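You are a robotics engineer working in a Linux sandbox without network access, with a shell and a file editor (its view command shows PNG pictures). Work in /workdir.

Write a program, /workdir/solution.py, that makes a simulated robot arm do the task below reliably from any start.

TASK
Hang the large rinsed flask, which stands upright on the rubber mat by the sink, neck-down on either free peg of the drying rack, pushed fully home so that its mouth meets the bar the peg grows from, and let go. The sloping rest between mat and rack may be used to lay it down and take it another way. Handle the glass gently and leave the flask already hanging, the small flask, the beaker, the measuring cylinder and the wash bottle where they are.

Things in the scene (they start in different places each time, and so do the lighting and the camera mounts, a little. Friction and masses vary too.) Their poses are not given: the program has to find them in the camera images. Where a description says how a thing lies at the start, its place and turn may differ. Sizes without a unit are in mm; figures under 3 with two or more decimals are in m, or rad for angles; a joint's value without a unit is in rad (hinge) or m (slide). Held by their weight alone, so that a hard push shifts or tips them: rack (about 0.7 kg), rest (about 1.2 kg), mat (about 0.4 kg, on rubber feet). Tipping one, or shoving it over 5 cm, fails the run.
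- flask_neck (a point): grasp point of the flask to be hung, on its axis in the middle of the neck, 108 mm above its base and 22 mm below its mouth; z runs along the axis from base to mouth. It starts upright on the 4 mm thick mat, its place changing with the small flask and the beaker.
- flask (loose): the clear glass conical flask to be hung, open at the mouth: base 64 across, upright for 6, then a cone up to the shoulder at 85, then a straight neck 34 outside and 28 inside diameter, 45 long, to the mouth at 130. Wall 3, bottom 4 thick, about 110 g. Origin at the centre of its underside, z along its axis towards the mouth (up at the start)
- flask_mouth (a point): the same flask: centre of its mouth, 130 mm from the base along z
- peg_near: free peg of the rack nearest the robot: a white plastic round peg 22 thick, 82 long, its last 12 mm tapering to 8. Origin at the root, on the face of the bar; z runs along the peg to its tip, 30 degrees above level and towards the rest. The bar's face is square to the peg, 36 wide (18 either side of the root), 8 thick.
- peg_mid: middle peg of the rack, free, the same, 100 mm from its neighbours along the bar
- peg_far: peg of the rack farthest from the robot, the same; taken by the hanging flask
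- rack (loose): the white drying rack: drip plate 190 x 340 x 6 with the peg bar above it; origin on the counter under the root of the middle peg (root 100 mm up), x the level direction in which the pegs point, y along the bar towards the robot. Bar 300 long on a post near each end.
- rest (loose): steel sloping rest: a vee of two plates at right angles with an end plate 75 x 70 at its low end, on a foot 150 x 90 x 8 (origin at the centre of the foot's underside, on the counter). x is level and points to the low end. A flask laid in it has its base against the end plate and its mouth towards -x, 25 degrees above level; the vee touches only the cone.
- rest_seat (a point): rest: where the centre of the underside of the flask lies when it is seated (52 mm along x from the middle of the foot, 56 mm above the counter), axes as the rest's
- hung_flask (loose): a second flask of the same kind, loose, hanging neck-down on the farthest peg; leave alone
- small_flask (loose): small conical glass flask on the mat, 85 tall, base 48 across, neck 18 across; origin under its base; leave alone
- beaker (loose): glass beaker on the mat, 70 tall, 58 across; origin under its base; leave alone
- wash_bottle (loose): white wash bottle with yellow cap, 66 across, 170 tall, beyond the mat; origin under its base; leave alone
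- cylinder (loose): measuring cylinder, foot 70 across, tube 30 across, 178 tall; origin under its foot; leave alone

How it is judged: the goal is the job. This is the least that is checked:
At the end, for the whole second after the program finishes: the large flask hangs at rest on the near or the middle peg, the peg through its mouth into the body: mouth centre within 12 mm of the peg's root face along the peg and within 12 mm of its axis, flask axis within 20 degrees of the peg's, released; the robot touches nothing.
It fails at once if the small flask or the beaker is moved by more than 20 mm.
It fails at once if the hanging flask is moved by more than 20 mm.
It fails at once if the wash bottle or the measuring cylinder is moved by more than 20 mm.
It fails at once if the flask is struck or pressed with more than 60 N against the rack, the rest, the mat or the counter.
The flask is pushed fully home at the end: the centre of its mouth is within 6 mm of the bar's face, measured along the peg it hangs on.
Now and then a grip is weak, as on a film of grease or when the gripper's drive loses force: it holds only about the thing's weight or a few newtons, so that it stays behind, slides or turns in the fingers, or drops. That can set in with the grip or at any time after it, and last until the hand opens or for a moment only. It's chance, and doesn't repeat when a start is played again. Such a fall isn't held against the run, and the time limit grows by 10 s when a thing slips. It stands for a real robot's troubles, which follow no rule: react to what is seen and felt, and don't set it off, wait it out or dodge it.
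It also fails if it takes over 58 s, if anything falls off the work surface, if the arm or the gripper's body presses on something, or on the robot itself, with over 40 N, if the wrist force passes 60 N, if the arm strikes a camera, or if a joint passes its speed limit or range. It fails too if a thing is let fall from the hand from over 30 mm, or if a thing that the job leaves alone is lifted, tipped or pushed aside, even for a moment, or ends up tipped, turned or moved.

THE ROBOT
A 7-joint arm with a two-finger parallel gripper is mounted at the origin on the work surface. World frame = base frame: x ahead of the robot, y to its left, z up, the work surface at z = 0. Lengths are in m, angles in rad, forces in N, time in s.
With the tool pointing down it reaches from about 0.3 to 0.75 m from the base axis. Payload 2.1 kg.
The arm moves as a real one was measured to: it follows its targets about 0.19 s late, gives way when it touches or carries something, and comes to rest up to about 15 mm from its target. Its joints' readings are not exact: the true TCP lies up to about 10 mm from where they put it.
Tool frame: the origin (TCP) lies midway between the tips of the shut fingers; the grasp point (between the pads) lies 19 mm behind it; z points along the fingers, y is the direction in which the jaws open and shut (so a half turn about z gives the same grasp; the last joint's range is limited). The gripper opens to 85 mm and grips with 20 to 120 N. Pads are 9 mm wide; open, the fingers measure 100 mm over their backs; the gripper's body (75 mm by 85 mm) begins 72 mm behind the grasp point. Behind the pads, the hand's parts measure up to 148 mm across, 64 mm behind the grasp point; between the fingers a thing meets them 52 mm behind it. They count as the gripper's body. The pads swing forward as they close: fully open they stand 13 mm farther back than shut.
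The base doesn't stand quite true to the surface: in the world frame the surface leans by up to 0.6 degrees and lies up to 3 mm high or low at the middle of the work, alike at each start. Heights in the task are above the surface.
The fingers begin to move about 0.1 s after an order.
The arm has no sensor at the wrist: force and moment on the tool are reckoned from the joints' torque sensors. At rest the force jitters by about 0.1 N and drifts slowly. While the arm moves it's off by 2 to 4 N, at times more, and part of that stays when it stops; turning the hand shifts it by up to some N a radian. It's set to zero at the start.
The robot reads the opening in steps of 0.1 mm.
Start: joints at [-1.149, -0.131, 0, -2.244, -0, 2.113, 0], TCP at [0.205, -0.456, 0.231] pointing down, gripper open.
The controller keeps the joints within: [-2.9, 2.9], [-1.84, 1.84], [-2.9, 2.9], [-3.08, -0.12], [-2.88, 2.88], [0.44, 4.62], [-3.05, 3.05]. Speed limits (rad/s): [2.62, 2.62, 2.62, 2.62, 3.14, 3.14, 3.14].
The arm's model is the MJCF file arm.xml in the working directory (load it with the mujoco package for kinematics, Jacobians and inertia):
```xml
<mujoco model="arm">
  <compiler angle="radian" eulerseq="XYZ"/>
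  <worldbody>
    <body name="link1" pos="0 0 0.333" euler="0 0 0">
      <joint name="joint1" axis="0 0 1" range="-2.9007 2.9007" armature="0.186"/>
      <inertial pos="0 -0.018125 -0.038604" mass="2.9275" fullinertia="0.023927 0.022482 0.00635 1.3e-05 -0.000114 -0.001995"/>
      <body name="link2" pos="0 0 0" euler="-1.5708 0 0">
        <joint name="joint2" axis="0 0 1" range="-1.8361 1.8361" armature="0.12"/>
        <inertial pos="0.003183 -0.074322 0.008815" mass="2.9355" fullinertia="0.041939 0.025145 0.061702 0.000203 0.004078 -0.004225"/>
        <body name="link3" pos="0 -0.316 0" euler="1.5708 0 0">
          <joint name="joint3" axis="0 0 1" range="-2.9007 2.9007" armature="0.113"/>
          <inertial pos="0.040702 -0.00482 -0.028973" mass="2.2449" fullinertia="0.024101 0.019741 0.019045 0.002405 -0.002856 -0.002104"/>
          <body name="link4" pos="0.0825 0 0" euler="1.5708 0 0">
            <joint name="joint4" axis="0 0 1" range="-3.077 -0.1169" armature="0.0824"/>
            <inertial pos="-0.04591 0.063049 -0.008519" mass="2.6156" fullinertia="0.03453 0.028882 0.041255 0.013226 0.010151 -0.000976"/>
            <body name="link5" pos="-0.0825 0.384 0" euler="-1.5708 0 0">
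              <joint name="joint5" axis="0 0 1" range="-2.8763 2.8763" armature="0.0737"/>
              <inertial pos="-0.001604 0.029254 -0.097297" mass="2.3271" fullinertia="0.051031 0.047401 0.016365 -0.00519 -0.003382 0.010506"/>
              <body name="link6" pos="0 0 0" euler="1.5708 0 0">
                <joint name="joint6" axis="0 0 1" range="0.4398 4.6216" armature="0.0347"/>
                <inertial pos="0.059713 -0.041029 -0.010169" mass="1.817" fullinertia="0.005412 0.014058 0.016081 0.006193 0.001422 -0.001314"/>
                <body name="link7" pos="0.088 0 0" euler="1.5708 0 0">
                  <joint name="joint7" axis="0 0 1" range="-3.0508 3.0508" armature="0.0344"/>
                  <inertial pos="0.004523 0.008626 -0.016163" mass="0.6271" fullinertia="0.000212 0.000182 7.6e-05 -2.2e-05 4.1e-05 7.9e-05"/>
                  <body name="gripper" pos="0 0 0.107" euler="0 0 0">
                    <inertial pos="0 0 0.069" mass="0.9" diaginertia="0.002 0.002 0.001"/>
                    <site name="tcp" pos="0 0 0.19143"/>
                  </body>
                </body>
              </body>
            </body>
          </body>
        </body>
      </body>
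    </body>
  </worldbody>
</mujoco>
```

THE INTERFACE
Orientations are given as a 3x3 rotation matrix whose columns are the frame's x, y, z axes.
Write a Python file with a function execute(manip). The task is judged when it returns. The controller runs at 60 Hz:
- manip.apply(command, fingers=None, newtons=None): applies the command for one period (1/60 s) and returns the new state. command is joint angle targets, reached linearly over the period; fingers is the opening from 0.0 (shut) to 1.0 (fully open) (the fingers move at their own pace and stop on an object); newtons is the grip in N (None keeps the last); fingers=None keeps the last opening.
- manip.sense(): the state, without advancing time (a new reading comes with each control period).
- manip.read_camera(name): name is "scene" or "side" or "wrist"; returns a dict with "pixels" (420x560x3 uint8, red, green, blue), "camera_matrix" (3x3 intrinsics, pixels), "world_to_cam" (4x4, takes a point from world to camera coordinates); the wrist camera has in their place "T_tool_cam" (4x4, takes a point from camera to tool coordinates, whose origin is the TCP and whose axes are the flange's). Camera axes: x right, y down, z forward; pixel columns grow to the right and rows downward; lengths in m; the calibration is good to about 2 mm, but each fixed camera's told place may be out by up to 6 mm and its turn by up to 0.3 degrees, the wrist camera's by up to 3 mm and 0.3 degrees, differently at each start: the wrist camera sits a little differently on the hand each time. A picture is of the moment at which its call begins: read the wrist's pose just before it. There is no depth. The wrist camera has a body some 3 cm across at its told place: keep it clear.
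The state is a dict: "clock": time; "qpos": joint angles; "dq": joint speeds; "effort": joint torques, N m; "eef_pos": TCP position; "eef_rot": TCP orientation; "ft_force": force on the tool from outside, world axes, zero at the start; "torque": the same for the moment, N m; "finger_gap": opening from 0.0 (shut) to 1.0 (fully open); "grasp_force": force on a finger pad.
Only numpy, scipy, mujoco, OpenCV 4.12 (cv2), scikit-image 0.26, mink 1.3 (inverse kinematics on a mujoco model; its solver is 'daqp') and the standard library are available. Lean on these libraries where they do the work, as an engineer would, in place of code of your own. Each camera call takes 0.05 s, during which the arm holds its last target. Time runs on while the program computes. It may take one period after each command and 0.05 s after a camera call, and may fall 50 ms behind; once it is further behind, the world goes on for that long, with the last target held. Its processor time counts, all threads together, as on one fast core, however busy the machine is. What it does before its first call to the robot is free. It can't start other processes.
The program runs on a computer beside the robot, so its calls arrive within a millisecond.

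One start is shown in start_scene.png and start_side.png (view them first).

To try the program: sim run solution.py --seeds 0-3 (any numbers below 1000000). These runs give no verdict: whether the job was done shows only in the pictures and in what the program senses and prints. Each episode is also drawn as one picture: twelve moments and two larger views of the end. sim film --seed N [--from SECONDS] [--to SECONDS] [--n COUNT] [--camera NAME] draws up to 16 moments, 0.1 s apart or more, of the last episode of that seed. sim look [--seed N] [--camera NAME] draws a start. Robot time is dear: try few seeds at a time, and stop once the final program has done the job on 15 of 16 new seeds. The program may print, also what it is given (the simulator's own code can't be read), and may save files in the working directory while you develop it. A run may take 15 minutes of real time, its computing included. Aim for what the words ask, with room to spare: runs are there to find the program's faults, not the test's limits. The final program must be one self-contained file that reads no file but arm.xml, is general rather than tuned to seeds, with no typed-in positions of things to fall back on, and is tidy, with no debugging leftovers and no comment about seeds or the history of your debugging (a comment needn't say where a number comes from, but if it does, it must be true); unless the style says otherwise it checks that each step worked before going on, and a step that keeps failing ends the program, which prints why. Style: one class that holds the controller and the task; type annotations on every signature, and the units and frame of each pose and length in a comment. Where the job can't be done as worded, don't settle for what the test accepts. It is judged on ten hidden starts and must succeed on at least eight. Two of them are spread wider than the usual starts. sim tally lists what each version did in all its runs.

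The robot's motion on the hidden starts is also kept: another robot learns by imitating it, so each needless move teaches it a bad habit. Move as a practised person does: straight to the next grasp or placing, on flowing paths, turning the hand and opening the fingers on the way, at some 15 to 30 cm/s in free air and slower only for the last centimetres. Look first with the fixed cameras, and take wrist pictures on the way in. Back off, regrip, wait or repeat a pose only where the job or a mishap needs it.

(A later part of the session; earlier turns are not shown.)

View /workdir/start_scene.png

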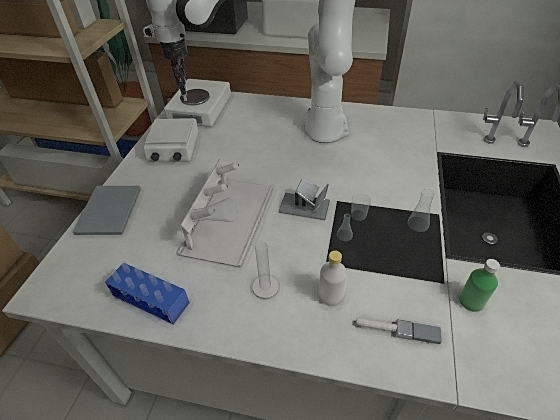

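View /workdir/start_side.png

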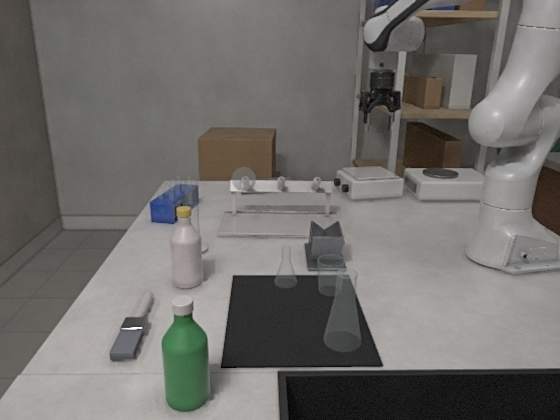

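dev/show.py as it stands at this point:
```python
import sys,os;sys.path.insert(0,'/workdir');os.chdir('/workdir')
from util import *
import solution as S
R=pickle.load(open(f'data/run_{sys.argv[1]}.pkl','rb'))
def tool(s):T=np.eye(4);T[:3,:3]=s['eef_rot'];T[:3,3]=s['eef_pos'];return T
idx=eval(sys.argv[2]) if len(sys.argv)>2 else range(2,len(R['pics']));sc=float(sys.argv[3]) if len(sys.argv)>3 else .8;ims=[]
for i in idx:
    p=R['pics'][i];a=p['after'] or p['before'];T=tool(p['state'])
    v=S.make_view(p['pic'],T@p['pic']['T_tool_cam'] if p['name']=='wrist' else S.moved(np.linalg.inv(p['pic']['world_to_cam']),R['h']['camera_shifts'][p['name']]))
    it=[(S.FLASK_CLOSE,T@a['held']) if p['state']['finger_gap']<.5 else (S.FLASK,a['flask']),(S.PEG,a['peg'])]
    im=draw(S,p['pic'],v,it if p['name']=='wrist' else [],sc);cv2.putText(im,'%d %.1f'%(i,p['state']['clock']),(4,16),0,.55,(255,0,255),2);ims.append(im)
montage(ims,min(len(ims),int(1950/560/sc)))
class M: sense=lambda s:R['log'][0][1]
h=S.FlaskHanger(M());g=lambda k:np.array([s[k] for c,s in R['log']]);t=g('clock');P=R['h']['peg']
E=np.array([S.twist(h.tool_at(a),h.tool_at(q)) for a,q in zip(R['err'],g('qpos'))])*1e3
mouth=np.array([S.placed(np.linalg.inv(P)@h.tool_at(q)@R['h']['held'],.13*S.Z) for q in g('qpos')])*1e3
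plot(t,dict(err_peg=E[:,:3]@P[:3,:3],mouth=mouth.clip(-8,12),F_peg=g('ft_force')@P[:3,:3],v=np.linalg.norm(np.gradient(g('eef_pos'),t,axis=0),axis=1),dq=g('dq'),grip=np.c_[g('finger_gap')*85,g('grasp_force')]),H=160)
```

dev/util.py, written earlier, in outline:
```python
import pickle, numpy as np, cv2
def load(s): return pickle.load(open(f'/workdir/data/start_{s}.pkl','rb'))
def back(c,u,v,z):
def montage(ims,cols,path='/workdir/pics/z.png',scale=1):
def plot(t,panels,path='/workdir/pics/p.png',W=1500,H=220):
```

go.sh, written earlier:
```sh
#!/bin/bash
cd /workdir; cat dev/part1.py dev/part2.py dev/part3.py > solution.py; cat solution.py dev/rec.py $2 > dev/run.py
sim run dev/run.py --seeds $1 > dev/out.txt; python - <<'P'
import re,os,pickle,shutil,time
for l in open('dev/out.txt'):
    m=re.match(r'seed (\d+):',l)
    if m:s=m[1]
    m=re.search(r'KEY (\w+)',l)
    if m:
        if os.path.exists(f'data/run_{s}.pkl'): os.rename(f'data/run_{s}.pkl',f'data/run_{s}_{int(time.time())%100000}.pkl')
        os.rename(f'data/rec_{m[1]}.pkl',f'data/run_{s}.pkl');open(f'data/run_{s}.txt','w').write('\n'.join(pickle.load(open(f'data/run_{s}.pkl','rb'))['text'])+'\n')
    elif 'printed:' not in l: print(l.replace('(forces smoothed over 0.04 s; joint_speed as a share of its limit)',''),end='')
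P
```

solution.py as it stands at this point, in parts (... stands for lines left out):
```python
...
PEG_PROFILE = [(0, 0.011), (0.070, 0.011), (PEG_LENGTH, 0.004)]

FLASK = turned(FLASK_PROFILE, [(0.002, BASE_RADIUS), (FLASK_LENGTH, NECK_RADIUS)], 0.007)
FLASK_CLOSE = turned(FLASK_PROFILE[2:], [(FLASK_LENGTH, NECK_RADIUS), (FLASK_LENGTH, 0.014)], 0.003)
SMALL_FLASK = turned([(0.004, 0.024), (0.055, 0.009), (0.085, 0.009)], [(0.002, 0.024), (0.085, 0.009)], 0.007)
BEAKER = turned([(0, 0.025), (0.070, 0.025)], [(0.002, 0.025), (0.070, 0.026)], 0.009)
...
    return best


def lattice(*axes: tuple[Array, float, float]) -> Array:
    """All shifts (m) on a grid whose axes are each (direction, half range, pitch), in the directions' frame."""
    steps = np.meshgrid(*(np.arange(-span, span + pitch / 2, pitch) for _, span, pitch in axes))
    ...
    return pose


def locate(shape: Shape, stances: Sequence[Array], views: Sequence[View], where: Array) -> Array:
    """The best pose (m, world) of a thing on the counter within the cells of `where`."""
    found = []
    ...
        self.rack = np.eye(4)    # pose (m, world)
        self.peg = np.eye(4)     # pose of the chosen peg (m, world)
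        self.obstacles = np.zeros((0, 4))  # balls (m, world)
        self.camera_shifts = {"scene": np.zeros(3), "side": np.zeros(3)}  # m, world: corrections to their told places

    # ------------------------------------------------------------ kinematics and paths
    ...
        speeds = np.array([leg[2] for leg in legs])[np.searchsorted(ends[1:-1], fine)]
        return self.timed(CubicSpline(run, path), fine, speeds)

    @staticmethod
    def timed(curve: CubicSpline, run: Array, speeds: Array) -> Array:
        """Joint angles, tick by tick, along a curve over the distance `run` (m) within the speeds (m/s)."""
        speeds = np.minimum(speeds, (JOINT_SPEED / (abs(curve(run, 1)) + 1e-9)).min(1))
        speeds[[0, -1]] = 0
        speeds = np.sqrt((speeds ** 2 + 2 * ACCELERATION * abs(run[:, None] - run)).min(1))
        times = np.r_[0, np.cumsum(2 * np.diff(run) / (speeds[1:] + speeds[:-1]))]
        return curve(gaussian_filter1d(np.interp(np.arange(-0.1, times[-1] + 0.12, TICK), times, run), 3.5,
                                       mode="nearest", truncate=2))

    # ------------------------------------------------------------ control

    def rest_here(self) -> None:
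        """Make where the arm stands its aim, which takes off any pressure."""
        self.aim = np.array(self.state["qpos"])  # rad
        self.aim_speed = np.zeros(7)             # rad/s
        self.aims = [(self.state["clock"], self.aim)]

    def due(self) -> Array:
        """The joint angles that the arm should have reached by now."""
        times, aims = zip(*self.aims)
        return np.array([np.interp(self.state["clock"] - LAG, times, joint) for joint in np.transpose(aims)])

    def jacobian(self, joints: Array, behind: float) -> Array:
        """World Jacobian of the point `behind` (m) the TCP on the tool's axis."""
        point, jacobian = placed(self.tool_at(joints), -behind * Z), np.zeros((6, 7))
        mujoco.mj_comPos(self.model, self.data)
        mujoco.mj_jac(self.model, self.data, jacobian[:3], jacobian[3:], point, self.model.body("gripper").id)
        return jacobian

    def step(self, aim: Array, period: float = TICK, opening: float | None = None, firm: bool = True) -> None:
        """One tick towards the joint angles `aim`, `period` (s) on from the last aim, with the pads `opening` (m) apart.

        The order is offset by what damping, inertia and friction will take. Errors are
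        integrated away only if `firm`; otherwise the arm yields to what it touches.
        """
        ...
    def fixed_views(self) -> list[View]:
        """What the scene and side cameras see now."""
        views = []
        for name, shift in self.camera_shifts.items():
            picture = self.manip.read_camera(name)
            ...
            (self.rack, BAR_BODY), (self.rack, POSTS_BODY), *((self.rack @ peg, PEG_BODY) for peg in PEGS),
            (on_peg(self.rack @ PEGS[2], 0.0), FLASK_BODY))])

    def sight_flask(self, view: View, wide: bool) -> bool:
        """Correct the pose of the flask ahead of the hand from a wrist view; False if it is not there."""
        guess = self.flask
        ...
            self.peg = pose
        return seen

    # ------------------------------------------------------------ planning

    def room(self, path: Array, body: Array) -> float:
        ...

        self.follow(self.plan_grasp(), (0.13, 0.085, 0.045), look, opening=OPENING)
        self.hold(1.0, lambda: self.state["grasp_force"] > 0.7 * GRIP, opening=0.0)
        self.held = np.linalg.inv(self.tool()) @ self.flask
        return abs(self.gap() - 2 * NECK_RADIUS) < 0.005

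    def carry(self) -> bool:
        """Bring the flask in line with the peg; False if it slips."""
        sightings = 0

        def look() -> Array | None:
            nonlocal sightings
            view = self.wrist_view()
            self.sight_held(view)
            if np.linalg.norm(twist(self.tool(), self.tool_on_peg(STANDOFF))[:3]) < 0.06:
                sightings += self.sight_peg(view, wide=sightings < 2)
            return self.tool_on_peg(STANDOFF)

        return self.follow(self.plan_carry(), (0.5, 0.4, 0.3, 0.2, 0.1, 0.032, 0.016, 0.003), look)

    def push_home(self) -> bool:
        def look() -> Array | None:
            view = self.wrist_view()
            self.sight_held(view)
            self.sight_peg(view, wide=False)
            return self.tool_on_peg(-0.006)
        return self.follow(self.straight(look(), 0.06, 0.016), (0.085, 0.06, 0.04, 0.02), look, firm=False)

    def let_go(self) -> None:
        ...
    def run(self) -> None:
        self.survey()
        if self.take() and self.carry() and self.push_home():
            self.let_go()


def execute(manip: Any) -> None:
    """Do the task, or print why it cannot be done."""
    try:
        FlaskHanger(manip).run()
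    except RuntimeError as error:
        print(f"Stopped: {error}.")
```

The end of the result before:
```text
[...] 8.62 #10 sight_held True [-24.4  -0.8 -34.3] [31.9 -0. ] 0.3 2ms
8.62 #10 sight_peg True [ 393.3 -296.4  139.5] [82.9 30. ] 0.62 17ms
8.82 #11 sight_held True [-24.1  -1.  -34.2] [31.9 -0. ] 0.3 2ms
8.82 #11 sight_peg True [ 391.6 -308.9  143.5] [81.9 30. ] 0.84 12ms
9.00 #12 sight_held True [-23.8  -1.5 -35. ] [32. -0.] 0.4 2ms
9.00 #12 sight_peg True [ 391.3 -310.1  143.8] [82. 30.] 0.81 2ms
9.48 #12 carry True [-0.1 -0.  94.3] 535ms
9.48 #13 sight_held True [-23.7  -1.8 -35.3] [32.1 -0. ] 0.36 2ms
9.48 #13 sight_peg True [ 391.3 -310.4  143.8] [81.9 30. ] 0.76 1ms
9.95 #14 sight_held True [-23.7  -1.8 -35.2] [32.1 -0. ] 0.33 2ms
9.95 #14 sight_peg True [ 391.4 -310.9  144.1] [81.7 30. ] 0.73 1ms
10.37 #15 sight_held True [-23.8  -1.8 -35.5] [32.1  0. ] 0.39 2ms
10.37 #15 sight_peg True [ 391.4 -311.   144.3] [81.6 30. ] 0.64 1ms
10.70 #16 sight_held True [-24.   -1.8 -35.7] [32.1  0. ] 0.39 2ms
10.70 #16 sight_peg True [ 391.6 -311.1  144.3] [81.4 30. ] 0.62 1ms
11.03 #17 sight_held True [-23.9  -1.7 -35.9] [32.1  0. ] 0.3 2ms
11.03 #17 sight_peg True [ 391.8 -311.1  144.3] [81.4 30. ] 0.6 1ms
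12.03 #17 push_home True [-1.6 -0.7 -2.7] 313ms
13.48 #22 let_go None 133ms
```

```bash
cd /workdir/dev; python show.py 0 "[2,4,5,8,10,11,13,15,18,19,20,21]" 1.15
```

View /workdir/pics/z.png

View /workdir/pics/p.png

View /workdir/pics/film_17_0.png

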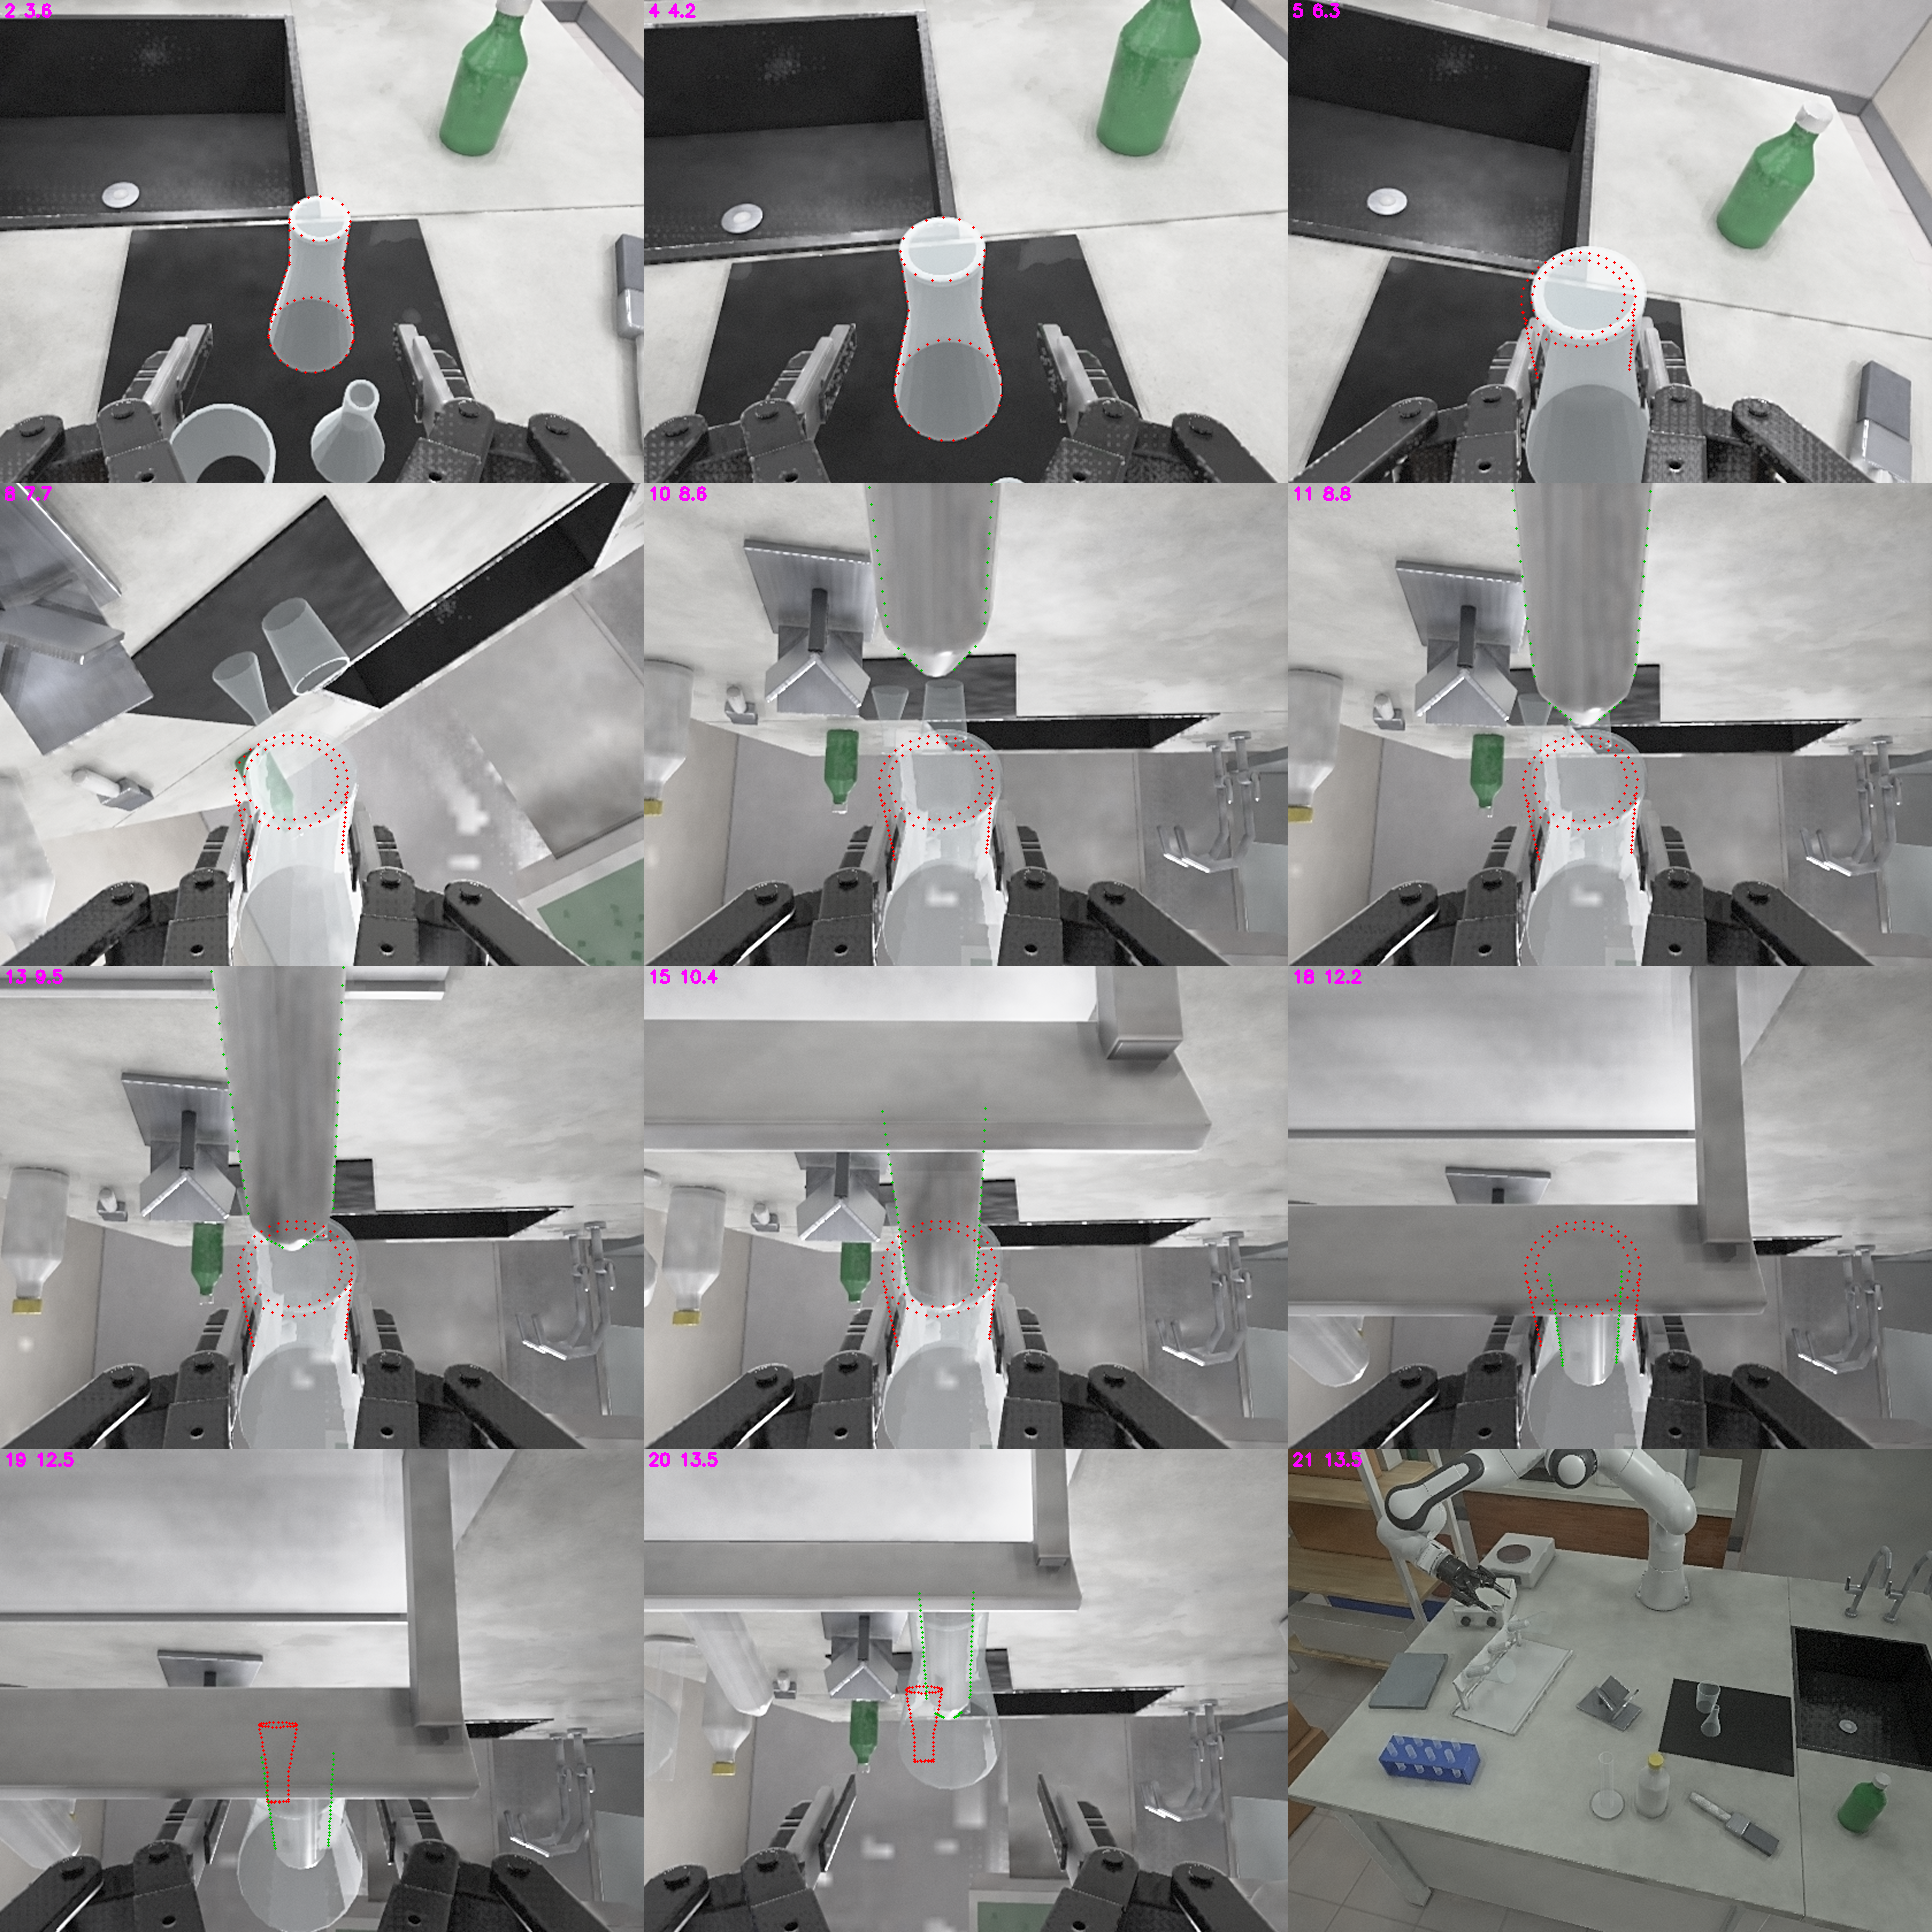

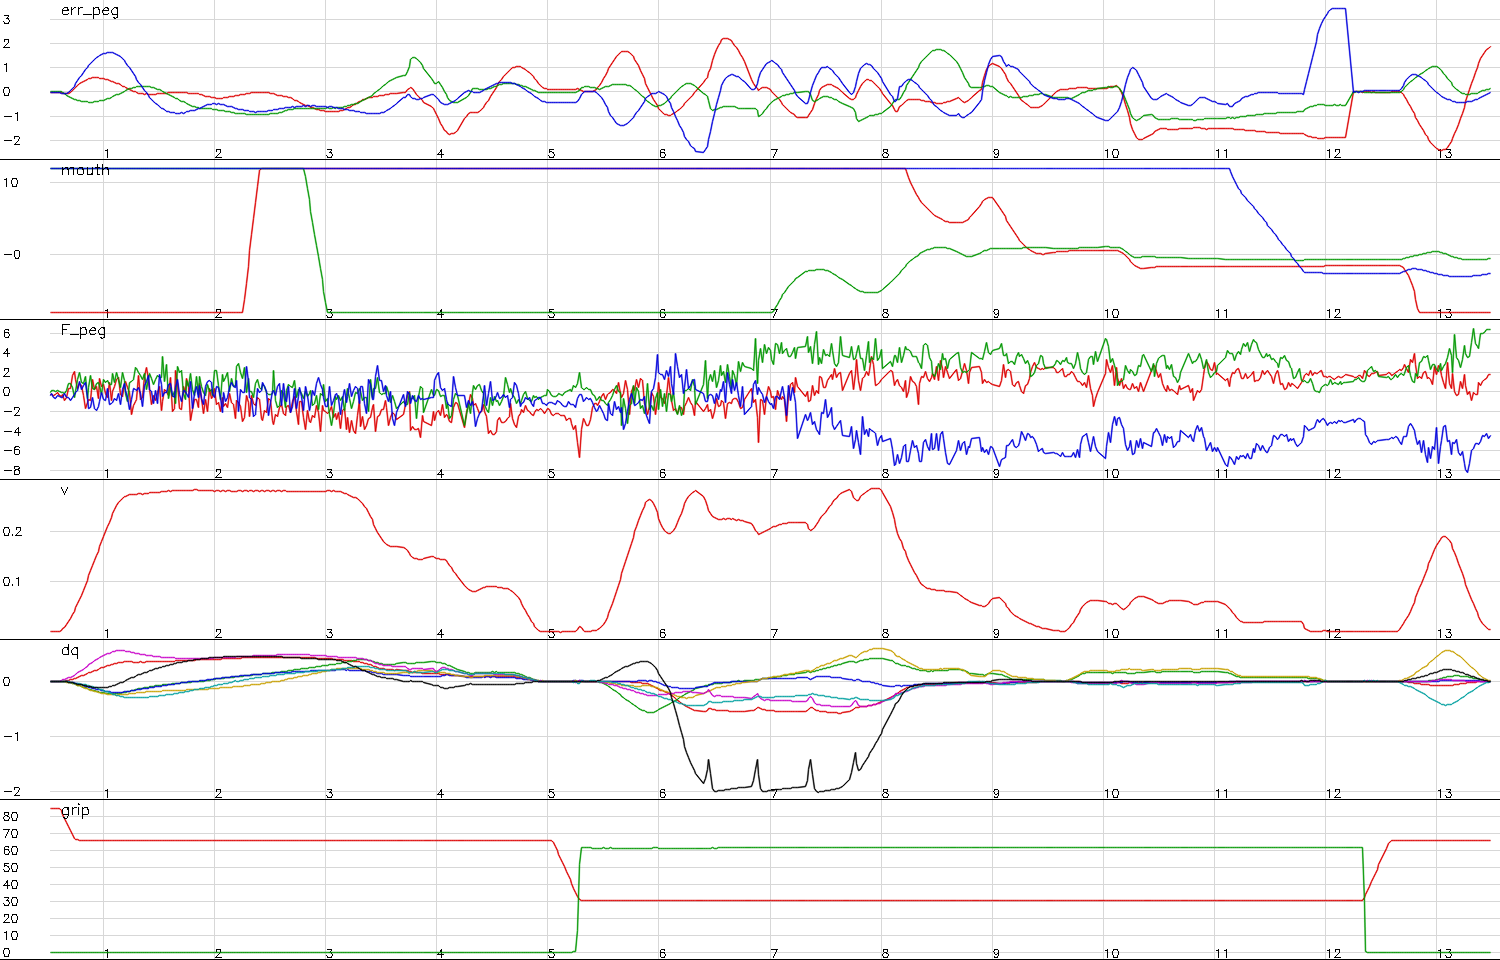

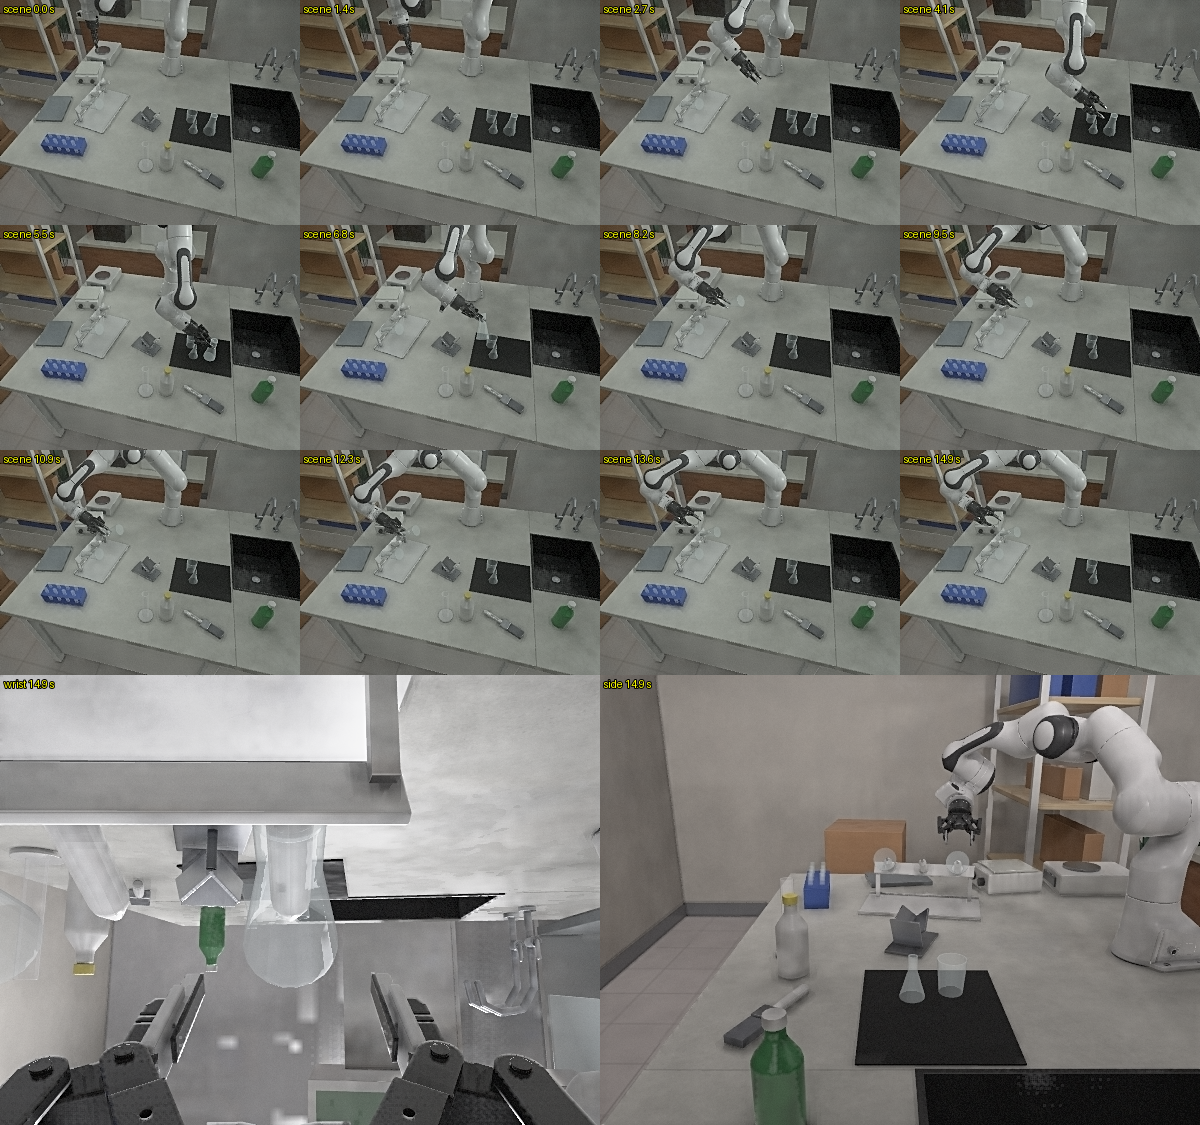

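```bash
cd /workdir/dev; python - <<'E'
s=open('part1.py').read()
a=s.index('def scan(');b=s.index('def lattice')
s=s[:a]+s[b:]
s=s.replace('def locate(','''def scan(shape: Shape, stances: Sequence[Array], shifts: Array, view: View, freedom: Array) -> Array:
    """The best pose (m, world) in one close view: each stance (a pose) is tried at all the shifts (m, world)."""
    blurred = 1.5 * cv2.GaussianBlur(view.gradient, (0, 0), 1.5)
    tries = []
    for stance in stances:
        points, normals = outline(shape, stance, view)
        rays = np.float32(points @ view.projection[:, :3].T + view.projection[:, 3])
        rays = rays + np.float32(shifts @ view.projection[:, :3].T)[:, None]
        gradient = sample(blurred, rays[..., :2] / np.maximum(rays[..., 2:], 1e-3))
        scores = edge_strength(gradient, np.float32(normals)).sum(1)
        tries.append((scores.max(), moved(stance, shifts[scores.argmax()])))
    tries.sort(key=lambda item: -item[0])
    found = [refine(shape, guess, [view], freedom, (5, 4, 3, 2)) for _, guess in tries[:3]]
    return max(found, key=lambda pose: match(shape, pose, [view]))


def locate(''')
s=s.replace("FLASK_CLOSE = turned(FLASK_PROFILE[2:], [(FLASK_LENGTH, NECK_RADIUS), (FLASK_LENGTH, 0.014)], 0.003)","FLASK_CLOSE = turned(FLASK_PROFILE, [(0.003, BASE_RADIUS), (FLASK_LENGTH, NECK_RADIUS), (FLASK_LENGTH, 0.014)], 0.004)")
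open('part1.py','w').write(s)
s=open('part3.py').read()
a=s.index('    def sight_flask');b=s.index('    # ------------------------------------------------------------ planning')
s=s[:a]+'''    @staticmethod
    def sight(shape: Shape, guess: Array, view: View, freedom: Array, wide: bool) -> Array | None:
        """A thing's pose (m, world) in a wrist view, sought 2 cm around `guess` if `wide`; None if not there."""
        pose = refine(shape, guess, [view], freedom, (6, 4, 3, 2))
        if wide:
            right, down, ahead = frame(view.eye, unit(placed(guess, 0.07 * Z) - view.eye), X)[:3, :3].T
            stances = [moved(guess, shift) for shift in lattice((ahead, 0.021, 0.007))]
            other = scan(shape, stances, lattice((right, 0.022, 0.002), (down, 0.022, 0.002)), view, freedom)
            pose = max(pose, other, key=lambda option: match(shape, option, [view]))
        return pose if match(shape, pose, [view]) > 0.35 else None

    def sight_flask(self, view: View, wide: bool) -> bool:
        """Correct the pose of the flask ahead of the hand; False if it is not there."""
        pose = self.sight(FLASK, self.flask, view, np.diag([0.004] * 3 + [0.004, 0.004, 0]), wide)
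        if pose is not None:
            self.flask = pose
        return pose is not None

    def sight_peg(self, view: View, wide: bool) -> bool:
        """Correct the pose of the peg; False if it is not there."""
        pose = self.sight(PEG, self.peg, view, np.diag([0.003] * 3 + [0.01, 0.003, 0]), wide)
        if pose is not None:
            self.peg = pose
        return pose is not None

    def sight_held(self, view: View) -> bool:
        """Correct the pose of the flask in the hand from a wrist view; False if it is not there."""
        tool = self.tool()
        pose = scan(FLASK_CLOSE, [tool @ self.held], lattice((tool[:3, 0], 0.004, 0.001), (tool[:3, 1], 0.004, 0.001)), view,
                    np.diag([0.001] * 3 + [0.01, 0.01, 0]))
        self.held = np.linalg.inv(tool) @ pose
        return match(FLASK_CLOSE, pose, [view]) > 0.1

'''+s[b:]
s=s.replace('''        self.held = np.linalg.inv(self.tool()) @ self.flask
''','''        self.held = np.linalg.inv(self.tool()) @ self.flask
        self.hold(0.05)
        self.sight_held(self.wrist_view())
''')
s=s.replace("(0.5, 0.4, 0.3, 0.2, 0.1, 0.032, 0.016, 0.003), look)","(0.55, 0.4, 0.25, 0.1, 0.032, 0.016, 0.003), look, lambda: self.gap() < 0.02)")
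s=s.replace('''            self.sight_held(view)
            if np.linalg''','''            self.sight_held(view)
            if np.linalg.norm(placed(self.held, .13*Z) - placed(held, .13*Z)) > 0.004 or angle_between(self.held[:3,2], held[:3,2]) > .1:
                return None
            if np.linalg''').replace('''False if it slips."""
        sightings = 0''','''False if it slips."""
        sightings, held = 0, self.held''')
s=s.replace("(0.085, 0.06, 0.04, 0.02), look","(0.085, 0.07), look")
s=s.replace('''            self.let_go()
''','''            self.let_go()
        else:
            for _ in range(4):
                self.wrist_view()
                self.hold(0.4)
            self.fixed_views()
''')
open('part3.py','w').write(s)
E
cat part?.py > ../solution.py
cat > replay.py <<'E'
import sys,os,time;sys.path.insert(0,'/workdir');os.chdir('/workdir')
from util import *
import solution as S
from solution import *
def get(s): return pickle.load(open(f'data/run_{s}.pkl','rb'))
def tool(s):T=np.eye(4);T[:3,:3]=s['eef_rot'];T[:3,3]=s['eef_pos'];return T
def view(R,i):
    p=R['pics'][i];return S.make_view(p['pic'],tool(p['state'])@p['pic']['T_tool_cam'] if p['name']=='wrist' else S.moved(np.linalg.inv(p['pic']['world_to_cam']),R['h']['camera_shifts'][p['name']]))
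def hanger(R):
    class M: sense=lambda s:R['log'][0][1]
    return S.FlaskHanger(M())
E
python -c "
from replay import *
R=get(0);h=hanger(R);h.held=R['pics'][5]['before']['held'];h.peg=R['pics'][10]['before']['peg']
for i in range(5,16):
  h.state=R['pics'][i]['state'];v=view(R,i);h.sight_held(v);print(i,placed(h.held,.13*Z)*1e3,np.degrees([np.arctan2(-h.held[2,2],-h.held[0,2]),h.held[1,2]]),round(match(FLASK_CLOSE,h.tool()@h.held,[v]),2))
  if i>9:t=time.time();h.sight_peg(v,i<12);print('   ',placed(h.peg,.082*Z)*1e3,match(PEG,h.peg,[v]),time.time()-t)
for z in (0,.002,.004,.006):
  for r in (.029,.031,.032):
    sh=turned(FLASK_PROFILE,[(z,r),(.13,.017),(.13,.014)],.004);o=[]
    for i in (3,4):
      v=view(R,i);p=refine(sh,R['pics'][i]['after']['flask'],[v],np.diag([.004]*3+[.03,.03,0]),(5,4,3,2,2));o+=[match(sh,p,[v]),*np.degrees(p[:2,2])]
    print(z,r,np.round(o,2))
"; ./go.sh 1-4; for s in 1 2 3 4; do cut -c1-90 ../data/run_$s.txt | grep -v plan_grasp; echo; done
```

```text
seed 1: ran (10.52 s, 0.38 s of it while the program computed)
  peaks : {'wrist_N': 2.55, 'joint_speed': 0.64}
seed 2: ran (13.93 s, 0.35 s of it while the program computed)
  peaks : {'wrist_N': 10.03, 'joint_speed': 0.66}
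seed 3: ran (10.94 s, 0.36 s of it while the program computed)
  peaks : {'wrist_N': 2.56, 'joint_speed': 0.64}
seed 4: ran (14.01 s, 0.36 s of it while the program computed)
  peaks : {'wrist_N': 2.52, 'joint_speed': 0.64}
seed 1 drawn, picture: /workdir/pics/film_21_1.png
seed 2 drawn, picture: /workdir/pics/film_21_2.png
seed 3 drawn, picture: /workdir/pics/film_21_3.png
seed 4 drawn, picture: /workdir/pics/film_21_4.png
4 run
0.00 #1 survey None [472.1 164.9   4.6] [ 0.   0.  57.3] [ 531.4 -324.5   -0.4] 393ms
3.09 #2 sight_flask True [470.6 156.1   6.1] [ 0.1  0.1 57.3] 0.83 20ms
3.36 #3 sight_flask True [471.2 156.4   7.3] [ 0.1  0.2 57.3] 0.84 22ms
3.66 #4 sight_flask True [471.9 157.9   7. ] [ 0.   0.3 57.3] 0.82 2ms
4.81 #5 sight_held True [-27.   -0.6 -31.2] [24.2  0.2] 0.64 6ms
4.81 #5 take True 30.6 60.507800041814335 473ms
4.81 #5 plan_carry  [ 427.8 -258.7  140.6] [93.] 21ms
5.41 #6 sight_held True [-28.7  -0.5 -31.4] [24.5  0.1] 0.68 5ms
6.24 #7 sight_held True [-27.9   1.3 -31.6] [24.6 -0.1] 0.42 5ms
7.12 #8 sight_held True [-31.4  -1.  -31.9] [24.6 -0.3] 0.37 5ms
7.33 #8 carry False [ 12.1  -1.5 167.8] 294ms

0.00 #1 survey None [482.2 159.3   4. ] [ 0.   0.  57.3] [ 460.3 -377.    -1. ] 383ms
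3.07 #2 sight_flask True [481.  149.8   0.6] [ 0.1  0.  57.3] 0.8 21ms
3.33 #3 sight_flask True [481.4 148.3   5.6] [ 0.2  0.2 57.3] 0.8 19ms
3.63 #4 sight_flask True [482.  148.9   6.1] [ 0.1  0.2 57.3] 0.79 2ms
4.78 #5 sight_held True [-27.5  -3.3 -31. ] [24.7 -0.3] 0.63 8ms
4.78 #5 take True 30.4 61.884252605559595 484ms
4.78 #5 plan_carry  [ 366.3 -298.3  140. ] [85.4] 23ms
5.58 #6 sight_held True [-27.1  -2.9 -31.4] [24.2 -0.8] 0.66 5ms
6.40 #7 sight_held True [-27.4  -3.3 -31.4] [24.3 -1. ] 0.59 5ms
7.17 #8 sight_held True [-27.5  -4.  -31.8] [24.7 -0.8] 0.55 6ms
7.77 #9 sight_held True [-28.6  -0.9 -32.3] [24.7 -0.7] 0.49 5ms
7.77 #9 sight_peg True [ 379.  -282.8  151.2] [85.6 30. ] 0.47 17ms
7.97 #10 sight_held True [-29.4  -0.9 -32.6] [24.6 -0.5] 0.5 5ms
7.97 #10 sight_peg True [ 379.6 -279.9  150.9] [85.8 30. ] 0.51 16ms
8.15 #11 sight_held True [-28.2  -2.  -32.4] [24.7 -1. ] 0.5 6ms
8.15 #11 sight_peg True [ 379.3 -279.7  151.6] [86.2 30. ] 0.35 2ms
8.50 #11 carry True [-0.1  0.3 94.2] 477ms
8.50 #12 sight_held True [-28.   -3.5 -32.6] [24.8 -1.5] 0.55 6ms
8.50 #12 sight_peg False [ 379.3 -279.7  151.6] [86.2 30. ] 0.16 1ms
8.95 #13 sight_held True [-27.1  -3.4 -32.4] [25.  -1.6] 0.52 5ms
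8.95 #13 sight_peg True [ 378.9 -281.2  152.5] [86.1 30. ] 0.39 1ms
9.20 #14 sight_held True [-27.9  -3.9 -32.3] [24.8 -1.4] 0.49 5ms
9.20 #14 sight_peg True [ 378.5 -280.9  153.4] [86.4 30. ] 0.48 1ms
11.03 #14 push_home True [-9.9 -2.6  9.3] 333ms
12.48 #19 let_go None 170ms

0.00 #1 survey None [523.2 160.    5.2] [ 0.   0.  57.3] [ 475.3 -274.9    0.9] 373ms
3.11 #2 sight_flask True [522.6 150.    8.4] [ 0.1  0.1 57.3] 0.84 22ms
3.38 #3 sight_flask True [523.3 150.7   8.9] [ 0.1  0.3 57.3] 0.85 20ms
3.66 #4 sight_flask True [524.1 151.5   9.1] [ 0.1  0.4 57.3] 0.83 2ms
4.81 #5 sight_held True [-27.6  -2.3 -31.8] [24.8 -0.1] 0.66 6ms
4.81 #5 take True 30.9 59.892483012517914 458ms
4.81 #5 plan_carry  [ 387.6 -189.1  141.9] [81.] 19ms
5.06 #6 sight_held True [-30.6  -2.6 -31. ] [24.9 -0.3] 0.62 6ms
5.97 #7 sight_held True [-30.6  -2.8 -30.5] [25.2 -0.5] 0.63 6ms
7.03 #8 sight_held True [-30.4  -1.9 -30.4] [25.2 -0.7] 0.47 5ms
7.62 #9 sight_held True [-31.3  -0.9 -30.5] [25.2 -0.8] 0.49 8ms
7.74 #9 carry False [  0.1  -1.  122. ] 436ms

0.00 #1 survey None [541.8 187.5   4.4] [ 0.   0.  57.3] [ 442.3 -281.3   -1.1] 377ms
3.27 #2 sight_flask True [544.1 184.6   3.8] [-0.  -0.  57.3] 0.78 25ms
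3.54 #3 sight_flask True [544.6 183.7   8.2] [-0.   0.2 57.3] 0.78 19ms
3.83 #4 sight_flask True [545.4 184.6   8.5] [-0.1  0.3 57.3] 0.79 2ms
4.97 #5 sight_held True [-27.6  -2.5 -31. ] [24.7 -0.5] 0.64 6ms
4.97 #5 take True 31.2 60.05494986951817 483ms
4.97 #5 plan_carry  [ 351.4 -199.   139.9] [83.2] 16ms
5.64 #6 sight_held True [-27.6  -2.7 -31.5] [24.3 -0.5] 0.68 6ms
6.46 #7 sight_held True [-27.7  -2.5 -31.4] [24.4 -0.5] 0.6 5ms
7.29 #8 sight_held True [-29.6  -3.5 -31.1] [24.6 -0.3] 0.51 5ms
7.89 #9 sight_held True [-29.5  -3.5 -30.6] [24.6 -0.2] 0.45 5ms
7.89 #9 sight_peg True [ 345.5 -195.3  136.9] [83. 30.] 0.7 16ms
8.09 #10 sight_held True [-26.8  -2.8 -30.9] [24.8 -0. ] 0.51 5ms
8.09 #10 sight_peg True [ 346.5 -200.4  140.1] [83. 30.] 0.93 16ms
8.28 #11 sight_held True [-27.7  -2.7 -31.4] [25.1  0.2] 0.54 5ms
8.28 #11 sight_peg True [ 346.8 -200.3  140.3] [82.8 29.9] 0.91 1ms
8.57 #11 carry True [ 0.2  0.2 94.5] 487ms
8.57 #12 sight_held True [-29.   -1.4 -31.5] [25.   0.3] 0.47 5ms
8.57 #12 sight_peg True [ 346.8 -200.4  140.3] [82.7 29.9] 0.92 1ms
9.01 #13 sight_held True [-27.8  -2.7 -31.6] [25.3  0.3] 0.47 5ms
9.01 #13 sight_peg True [ 346.9 -200.6  140.3] [82.6 29.9] 0.91 1ms
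9.26 #14 sight_held True [-27.6  -2.7 -32. ] [25.6  0.3] 0.5 5ms
9.26 #14 sight_peg True [ 347.  -200.2  140.4] [82.7 29.9] 0.78 1ms
11.11 #14 push_home True [-0.  -0.1 -3.9] 311ms
12.56 #19 let_go None 149ms

Traceback (most recent call last):
  File "<string>", line 2, in <module>
    from replay import *
  File "/workdir/dev/replay.py", line 2, in <module>
    from util import *
ModuleNotFoundError: No module named 'util'
```

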